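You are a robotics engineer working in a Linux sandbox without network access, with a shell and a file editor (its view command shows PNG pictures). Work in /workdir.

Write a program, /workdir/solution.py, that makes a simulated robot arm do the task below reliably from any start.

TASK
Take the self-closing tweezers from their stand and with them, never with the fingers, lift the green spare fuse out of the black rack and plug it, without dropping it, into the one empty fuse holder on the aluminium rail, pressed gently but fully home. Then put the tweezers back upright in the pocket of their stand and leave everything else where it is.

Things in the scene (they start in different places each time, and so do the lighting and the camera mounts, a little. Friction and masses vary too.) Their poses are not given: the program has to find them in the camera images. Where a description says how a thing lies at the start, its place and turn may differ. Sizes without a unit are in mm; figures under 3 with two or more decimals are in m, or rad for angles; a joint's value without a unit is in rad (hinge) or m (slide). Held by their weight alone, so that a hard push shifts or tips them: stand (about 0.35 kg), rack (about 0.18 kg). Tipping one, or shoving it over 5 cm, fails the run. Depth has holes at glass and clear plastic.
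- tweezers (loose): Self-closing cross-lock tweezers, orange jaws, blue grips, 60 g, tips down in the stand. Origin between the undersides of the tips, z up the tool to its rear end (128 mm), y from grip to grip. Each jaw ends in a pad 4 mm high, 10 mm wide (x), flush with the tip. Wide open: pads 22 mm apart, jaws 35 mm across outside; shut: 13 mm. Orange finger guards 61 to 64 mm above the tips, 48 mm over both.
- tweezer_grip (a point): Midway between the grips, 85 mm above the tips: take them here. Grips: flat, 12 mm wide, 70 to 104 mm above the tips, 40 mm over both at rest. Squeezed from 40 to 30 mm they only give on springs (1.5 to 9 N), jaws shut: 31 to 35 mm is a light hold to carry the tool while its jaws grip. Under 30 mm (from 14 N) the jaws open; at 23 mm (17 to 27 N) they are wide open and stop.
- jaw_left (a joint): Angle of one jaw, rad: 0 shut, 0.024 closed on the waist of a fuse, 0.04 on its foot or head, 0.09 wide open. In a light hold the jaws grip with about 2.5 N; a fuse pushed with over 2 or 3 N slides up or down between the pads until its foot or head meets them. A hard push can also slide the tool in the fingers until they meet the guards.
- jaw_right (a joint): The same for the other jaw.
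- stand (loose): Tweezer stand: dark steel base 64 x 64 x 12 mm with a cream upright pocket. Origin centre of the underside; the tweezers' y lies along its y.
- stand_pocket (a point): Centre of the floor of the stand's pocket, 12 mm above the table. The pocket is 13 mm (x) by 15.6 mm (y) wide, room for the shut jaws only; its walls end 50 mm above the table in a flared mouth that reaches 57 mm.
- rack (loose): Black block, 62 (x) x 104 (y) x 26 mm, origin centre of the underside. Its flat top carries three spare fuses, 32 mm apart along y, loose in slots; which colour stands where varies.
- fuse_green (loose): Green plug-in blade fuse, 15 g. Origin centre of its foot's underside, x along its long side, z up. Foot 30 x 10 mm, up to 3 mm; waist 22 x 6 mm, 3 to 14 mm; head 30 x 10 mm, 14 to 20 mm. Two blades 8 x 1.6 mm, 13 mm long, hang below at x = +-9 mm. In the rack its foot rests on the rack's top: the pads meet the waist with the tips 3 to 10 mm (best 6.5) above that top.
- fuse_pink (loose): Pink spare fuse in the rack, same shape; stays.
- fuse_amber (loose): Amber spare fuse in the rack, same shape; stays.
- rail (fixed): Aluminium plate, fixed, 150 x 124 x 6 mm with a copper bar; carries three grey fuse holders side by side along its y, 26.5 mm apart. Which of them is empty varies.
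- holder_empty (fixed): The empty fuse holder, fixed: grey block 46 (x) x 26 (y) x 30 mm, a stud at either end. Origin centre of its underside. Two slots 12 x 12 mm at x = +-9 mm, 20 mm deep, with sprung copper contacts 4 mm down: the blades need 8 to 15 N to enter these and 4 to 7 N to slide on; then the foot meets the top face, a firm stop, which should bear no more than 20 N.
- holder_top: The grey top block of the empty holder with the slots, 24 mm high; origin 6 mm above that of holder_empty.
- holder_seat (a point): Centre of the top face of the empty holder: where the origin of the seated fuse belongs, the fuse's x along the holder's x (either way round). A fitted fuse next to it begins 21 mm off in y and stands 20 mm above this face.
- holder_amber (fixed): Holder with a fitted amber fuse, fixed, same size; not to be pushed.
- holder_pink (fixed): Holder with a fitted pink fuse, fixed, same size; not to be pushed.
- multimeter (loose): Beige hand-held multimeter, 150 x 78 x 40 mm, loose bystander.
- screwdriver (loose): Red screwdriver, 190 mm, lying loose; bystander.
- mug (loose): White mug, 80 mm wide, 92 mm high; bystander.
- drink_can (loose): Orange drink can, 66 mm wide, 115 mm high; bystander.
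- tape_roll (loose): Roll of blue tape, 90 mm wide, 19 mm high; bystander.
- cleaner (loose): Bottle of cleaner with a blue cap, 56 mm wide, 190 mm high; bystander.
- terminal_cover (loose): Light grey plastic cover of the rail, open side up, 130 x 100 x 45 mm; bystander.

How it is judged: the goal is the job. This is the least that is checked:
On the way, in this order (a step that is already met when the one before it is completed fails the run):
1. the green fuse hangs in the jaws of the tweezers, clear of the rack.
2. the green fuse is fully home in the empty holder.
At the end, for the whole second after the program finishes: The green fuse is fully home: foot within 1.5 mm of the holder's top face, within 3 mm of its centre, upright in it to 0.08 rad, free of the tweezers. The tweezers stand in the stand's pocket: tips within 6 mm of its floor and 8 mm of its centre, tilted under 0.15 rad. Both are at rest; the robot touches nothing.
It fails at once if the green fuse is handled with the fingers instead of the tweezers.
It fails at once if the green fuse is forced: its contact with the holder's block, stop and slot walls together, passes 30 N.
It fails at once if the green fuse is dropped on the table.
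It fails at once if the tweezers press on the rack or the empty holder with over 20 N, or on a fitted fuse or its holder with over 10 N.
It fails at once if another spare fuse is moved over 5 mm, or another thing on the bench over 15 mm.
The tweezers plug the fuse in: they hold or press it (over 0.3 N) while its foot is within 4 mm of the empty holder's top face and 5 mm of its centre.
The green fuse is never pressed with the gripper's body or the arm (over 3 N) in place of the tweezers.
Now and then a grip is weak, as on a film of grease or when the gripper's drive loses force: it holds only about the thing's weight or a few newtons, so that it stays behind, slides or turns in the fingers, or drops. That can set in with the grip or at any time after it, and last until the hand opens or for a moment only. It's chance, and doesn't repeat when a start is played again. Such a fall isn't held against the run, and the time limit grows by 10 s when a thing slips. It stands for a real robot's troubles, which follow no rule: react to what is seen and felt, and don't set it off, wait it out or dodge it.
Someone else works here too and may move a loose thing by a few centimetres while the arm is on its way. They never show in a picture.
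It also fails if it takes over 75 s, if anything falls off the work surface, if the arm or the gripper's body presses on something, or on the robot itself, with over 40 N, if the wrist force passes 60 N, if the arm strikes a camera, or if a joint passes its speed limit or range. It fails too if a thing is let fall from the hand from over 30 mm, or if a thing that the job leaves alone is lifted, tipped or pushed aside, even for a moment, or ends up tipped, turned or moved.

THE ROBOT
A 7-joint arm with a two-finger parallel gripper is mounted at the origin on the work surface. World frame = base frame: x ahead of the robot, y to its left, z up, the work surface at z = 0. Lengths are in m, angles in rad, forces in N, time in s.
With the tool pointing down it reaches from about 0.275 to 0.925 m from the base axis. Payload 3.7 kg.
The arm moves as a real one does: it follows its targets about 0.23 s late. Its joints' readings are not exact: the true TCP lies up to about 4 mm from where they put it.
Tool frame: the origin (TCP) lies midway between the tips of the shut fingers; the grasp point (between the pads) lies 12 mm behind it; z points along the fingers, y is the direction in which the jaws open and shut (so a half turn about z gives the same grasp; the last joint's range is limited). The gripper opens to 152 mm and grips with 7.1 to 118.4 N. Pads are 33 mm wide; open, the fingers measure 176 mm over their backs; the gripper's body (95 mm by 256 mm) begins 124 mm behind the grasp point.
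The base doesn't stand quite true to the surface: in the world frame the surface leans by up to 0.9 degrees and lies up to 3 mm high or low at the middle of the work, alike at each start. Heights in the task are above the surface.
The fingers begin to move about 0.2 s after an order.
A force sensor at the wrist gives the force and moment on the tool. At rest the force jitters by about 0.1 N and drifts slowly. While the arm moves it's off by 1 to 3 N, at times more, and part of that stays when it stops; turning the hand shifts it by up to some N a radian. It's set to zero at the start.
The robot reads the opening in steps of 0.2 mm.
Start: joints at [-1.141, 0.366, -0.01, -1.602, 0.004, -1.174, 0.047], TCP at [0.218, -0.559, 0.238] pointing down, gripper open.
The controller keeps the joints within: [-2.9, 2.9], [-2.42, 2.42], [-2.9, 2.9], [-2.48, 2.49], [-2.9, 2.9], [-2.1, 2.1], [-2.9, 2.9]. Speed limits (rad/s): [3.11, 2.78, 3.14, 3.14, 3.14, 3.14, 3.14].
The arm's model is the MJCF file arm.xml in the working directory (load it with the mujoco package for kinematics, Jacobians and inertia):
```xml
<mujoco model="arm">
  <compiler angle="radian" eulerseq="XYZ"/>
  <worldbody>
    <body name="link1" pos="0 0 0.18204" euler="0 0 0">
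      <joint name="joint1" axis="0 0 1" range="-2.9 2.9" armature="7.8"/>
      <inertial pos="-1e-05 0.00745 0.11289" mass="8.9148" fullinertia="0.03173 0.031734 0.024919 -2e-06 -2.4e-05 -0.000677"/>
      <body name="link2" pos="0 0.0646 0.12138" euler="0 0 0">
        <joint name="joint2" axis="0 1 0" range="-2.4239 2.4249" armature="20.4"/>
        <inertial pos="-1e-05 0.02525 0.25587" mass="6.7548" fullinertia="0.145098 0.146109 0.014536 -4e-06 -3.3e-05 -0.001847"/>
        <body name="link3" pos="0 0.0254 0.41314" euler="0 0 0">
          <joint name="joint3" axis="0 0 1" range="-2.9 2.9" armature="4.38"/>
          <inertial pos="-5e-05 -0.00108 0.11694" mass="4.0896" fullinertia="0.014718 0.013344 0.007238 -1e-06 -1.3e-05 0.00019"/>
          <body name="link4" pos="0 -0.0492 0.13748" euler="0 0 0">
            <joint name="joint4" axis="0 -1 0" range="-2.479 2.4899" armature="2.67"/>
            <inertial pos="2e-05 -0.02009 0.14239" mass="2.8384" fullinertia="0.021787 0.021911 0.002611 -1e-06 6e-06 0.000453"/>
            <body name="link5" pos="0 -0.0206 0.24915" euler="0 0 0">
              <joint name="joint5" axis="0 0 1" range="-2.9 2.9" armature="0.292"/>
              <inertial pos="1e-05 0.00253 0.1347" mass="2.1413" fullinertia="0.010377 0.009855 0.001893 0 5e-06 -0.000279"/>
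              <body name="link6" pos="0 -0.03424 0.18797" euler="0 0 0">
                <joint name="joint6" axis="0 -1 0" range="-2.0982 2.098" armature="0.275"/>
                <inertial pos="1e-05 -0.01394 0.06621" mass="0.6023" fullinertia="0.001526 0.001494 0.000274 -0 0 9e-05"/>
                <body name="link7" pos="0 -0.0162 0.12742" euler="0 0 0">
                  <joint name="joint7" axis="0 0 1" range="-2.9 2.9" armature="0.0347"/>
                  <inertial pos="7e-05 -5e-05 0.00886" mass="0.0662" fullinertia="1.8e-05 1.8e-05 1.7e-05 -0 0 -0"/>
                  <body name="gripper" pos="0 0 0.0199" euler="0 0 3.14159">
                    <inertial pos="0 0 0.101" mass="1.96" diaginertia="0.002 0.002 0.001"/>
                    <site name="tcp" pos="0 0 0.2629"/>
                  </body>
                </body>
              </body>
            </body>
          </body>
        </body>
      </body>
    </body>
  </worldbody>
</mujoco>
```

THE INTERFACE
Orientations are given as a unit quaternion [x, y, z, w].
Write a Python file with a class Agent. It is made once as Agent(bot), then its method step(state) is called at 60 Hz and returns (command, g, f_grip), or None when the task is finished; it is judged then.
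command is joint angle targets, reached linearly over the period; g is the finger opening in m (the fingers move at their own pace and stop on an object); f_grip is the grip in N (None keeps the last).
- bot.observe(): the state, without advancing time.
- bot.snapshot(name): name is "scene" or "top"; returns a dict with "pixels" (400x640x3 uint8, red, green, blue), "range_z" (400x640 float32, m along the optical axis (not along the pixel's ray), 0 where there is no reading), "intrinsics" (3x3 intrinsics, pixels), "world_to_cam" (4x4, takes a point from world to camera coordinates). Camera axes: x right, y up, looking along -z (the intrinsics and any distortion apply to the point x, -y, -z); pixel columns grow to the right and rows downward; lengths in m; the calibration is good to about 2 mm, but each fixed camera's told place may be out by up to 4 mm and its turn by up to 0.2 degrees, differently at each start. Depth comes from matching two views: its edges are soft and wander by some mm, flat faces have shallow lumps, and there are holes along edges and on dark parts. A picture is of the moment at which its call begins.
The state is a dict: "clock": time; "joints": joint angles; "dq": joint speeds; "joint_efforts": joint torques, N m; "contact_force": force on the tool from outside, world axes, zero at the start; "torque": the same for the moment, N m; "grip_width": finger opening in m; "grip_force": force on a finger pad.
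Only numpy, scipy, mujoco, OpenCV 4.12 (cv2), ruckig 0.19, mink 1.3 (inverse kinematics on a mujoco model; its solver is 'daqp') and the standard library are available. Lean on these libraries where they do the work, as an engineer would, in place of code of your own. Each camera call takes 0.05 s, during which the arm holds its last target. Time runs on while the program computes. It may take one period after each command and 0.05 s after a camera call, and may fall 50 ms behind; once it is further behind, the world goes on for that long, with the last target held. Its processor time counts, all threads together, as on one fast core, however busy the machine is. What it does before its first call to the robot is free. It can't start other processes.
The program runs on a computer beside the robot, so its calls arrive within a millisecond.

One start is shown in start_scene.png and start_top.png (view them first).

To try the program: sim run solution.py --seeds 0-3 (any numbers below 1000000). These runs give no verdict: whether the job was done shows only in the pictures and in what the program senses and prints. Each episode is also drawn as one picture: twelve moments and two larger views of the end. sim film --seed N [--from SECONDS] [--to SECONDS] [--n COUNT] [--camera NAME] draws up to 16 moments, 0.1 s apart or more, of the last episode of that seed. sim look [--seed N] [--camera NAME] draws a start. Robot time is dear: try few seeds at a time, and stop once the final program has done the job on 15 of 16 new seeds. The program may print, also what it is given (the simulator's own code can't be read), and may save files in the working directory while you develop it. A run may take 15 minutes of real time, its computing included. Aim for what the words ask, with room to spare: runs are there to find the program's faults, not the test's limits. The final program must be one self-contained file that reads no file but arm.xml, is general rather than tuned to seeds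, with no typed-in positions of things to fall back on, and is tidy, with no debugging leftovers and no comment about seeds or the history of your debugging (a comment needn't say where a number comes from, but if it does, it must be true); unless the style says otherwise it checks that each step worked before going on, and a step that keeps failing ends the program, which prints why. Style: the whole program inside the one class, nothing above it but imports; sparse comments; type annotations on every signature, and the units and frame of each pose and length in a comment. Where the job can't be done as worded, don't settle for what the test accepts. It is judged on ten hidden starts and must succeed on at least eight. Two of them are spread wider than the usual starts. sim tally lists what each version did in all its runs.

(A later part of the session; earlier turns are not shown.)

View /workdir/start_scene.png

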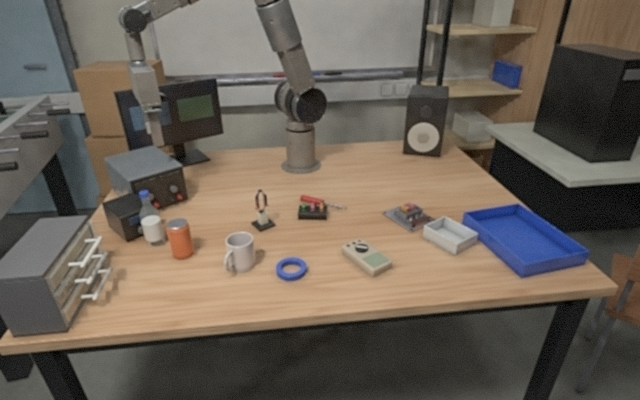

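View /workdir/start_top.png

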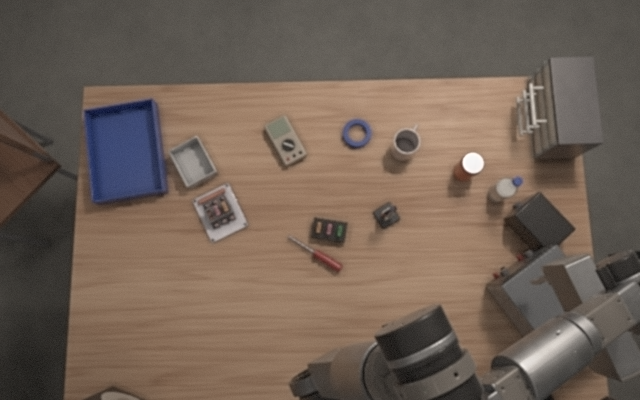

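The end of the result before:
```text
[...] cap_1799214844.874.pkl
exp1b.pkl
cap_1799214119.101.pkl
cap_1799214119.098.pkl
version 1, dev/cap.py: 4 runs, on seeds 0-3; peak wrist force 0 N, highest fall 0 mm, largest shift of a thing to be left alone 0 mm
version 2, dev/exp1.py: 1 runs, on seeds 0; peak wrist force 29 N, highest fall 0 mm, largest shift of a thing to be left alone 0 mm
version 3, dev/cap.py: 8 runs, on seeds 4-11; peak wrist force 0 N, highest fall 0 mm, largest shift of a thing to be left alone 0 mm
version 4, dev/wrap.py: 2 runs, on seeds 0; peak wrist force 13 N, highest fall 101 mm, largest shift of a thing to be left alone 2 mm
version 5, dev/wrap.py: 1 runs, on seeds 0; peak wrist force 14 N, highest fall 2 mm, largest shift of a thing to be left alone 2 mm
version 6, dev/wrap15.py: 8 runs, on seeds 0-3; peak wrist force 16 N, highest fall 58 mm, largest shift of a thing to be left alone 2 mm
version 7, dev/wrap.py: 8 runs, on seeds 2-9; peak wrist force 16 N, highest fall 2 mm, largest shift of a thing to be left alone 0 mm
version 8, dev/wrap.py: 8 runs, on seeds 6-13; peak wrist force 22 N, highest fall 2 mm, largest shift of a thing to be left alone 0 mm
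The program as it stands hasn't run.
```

```bash
cd /workdir && python dev/pl.py 164691 26 56; cat dev/ov.py dev/vw.py; ls /tmp/bash_jobs.*/ | tail -5; grep -l "164691" /tmp/bash_jobs.*/*/stdout | head
```

View /workdir/pics/a.png

```text
import sys;sys.path.insert(0,'dev')
from vw import *
L,V=load(sys.argv[1]);ims=[]
for v in V[2:]:
    a=agent(v);P=a._held('tips')[:3,3]
    if v['cam']!='scene' or not float(sys.argv[2])<v['t']<float(sys.argv[3]):continue
    n=min(a.places,key=lambda n:np.linalg.norm(a._site(n,0)[:2,3]-P[:2]))
    u,w=a._project(v,P+a.scene_shift[n]).astype(int)-[20,45]
    im=cv2.resize(v['rgb'][w:w+72,u:u+40].astype(np.uint8),None,fx=9,fy=9,interpolation=cv2.INTER_CUBIC);raw=im.copy();pl=a.places[n]
    for c in a._corners(a._placed(a._placed([p for p in a._thing(n) if p[0].startswith(('fuse','block','slot','dark','pock'))],a._pose(pl[0],pl[1],0,pl[2]))+[p for p in a._held_parts() if p[0].startswith(('fi','sh','jaw','fuse','rear'))],a._pose(*a.scene_shift[n]))):
        cv2.polylines(im,[cv2.convexHull(((a._project(v,c)-[u,w]+.5)*9).astype(np.int32))],True,(0,0,255),1)
    cv2.putText(im,f"{v['t']:.1f}",(5,20),0,.6,(255,255,0));ims.append(np.vstack([im,raw]))
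cv2.imwrite('pics/b.png',np.hstack(ims)[...,::-1])
import sys,pickle,glob,numpy as np,cv2;sys.path.insert(0,'dev');sys.path.insert(0,'.')
import solution
def load(k):
    f=glob.glob(f'data/run_*{k}*')[0] if k!='last' else sorted(glob.glob('data/run_*'))[-1]
    L,V=pickle.load(open(f,'rb'))
    for v in V:v['rgb']=v['rgb'].astype(np.float32)/3;v['depth']=v['depth'].astype(np.float32)
    return L,V
def agent(v):
    class B:
        def observe(s):return v['state']
    a=solution.Agent(B());a.__dict__.update(pickle.loads(v['attrs']));return a
if __name__=='__main__':
    L,V=load(sys.argv[1]);ims=[]
    t0,t1=(float(sys.argv[2]),float(sys.argv[3])) if len(sys.argv)>2 else(0,99)
    for v in V[2:]:
        if v['cam']!='scene' or not t0<v['t']<t1:continue
        a=agent(v);P=a._held('tips')[:3,3]
        if P[2]>.14 and len(sys.argv)<5:continue
        u,w=a._project(v,P).astype(int);u=np.clip(u,22,600);w=np.clip(w,42,360)
        c=v['rgb'][w-42:w+28,u-22:u+22];c=c+.8*(c-cv2.GaussianBlur(c,(0,0),1))
        im=cv2.resize((255*(c.clip(0,255)/255)**.8).astype(np.uint8),None,fx=7,fy=7,interpolation=cv2.INTER_CUBIC)
        cv2.putText(im,f"{v['t']:.1f}",(5,20),0,.6,(255,255,0));ims.append(im)
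    ims+=[ims[0]*0]*(-len(ims)%6)
    cv2.imwrite('pics/b.png',np.vstack([np.hstack(ims[i:i+6]) for i in range(0,len(ims),6)])[...,::-1])
834b9ab8dbcd
```

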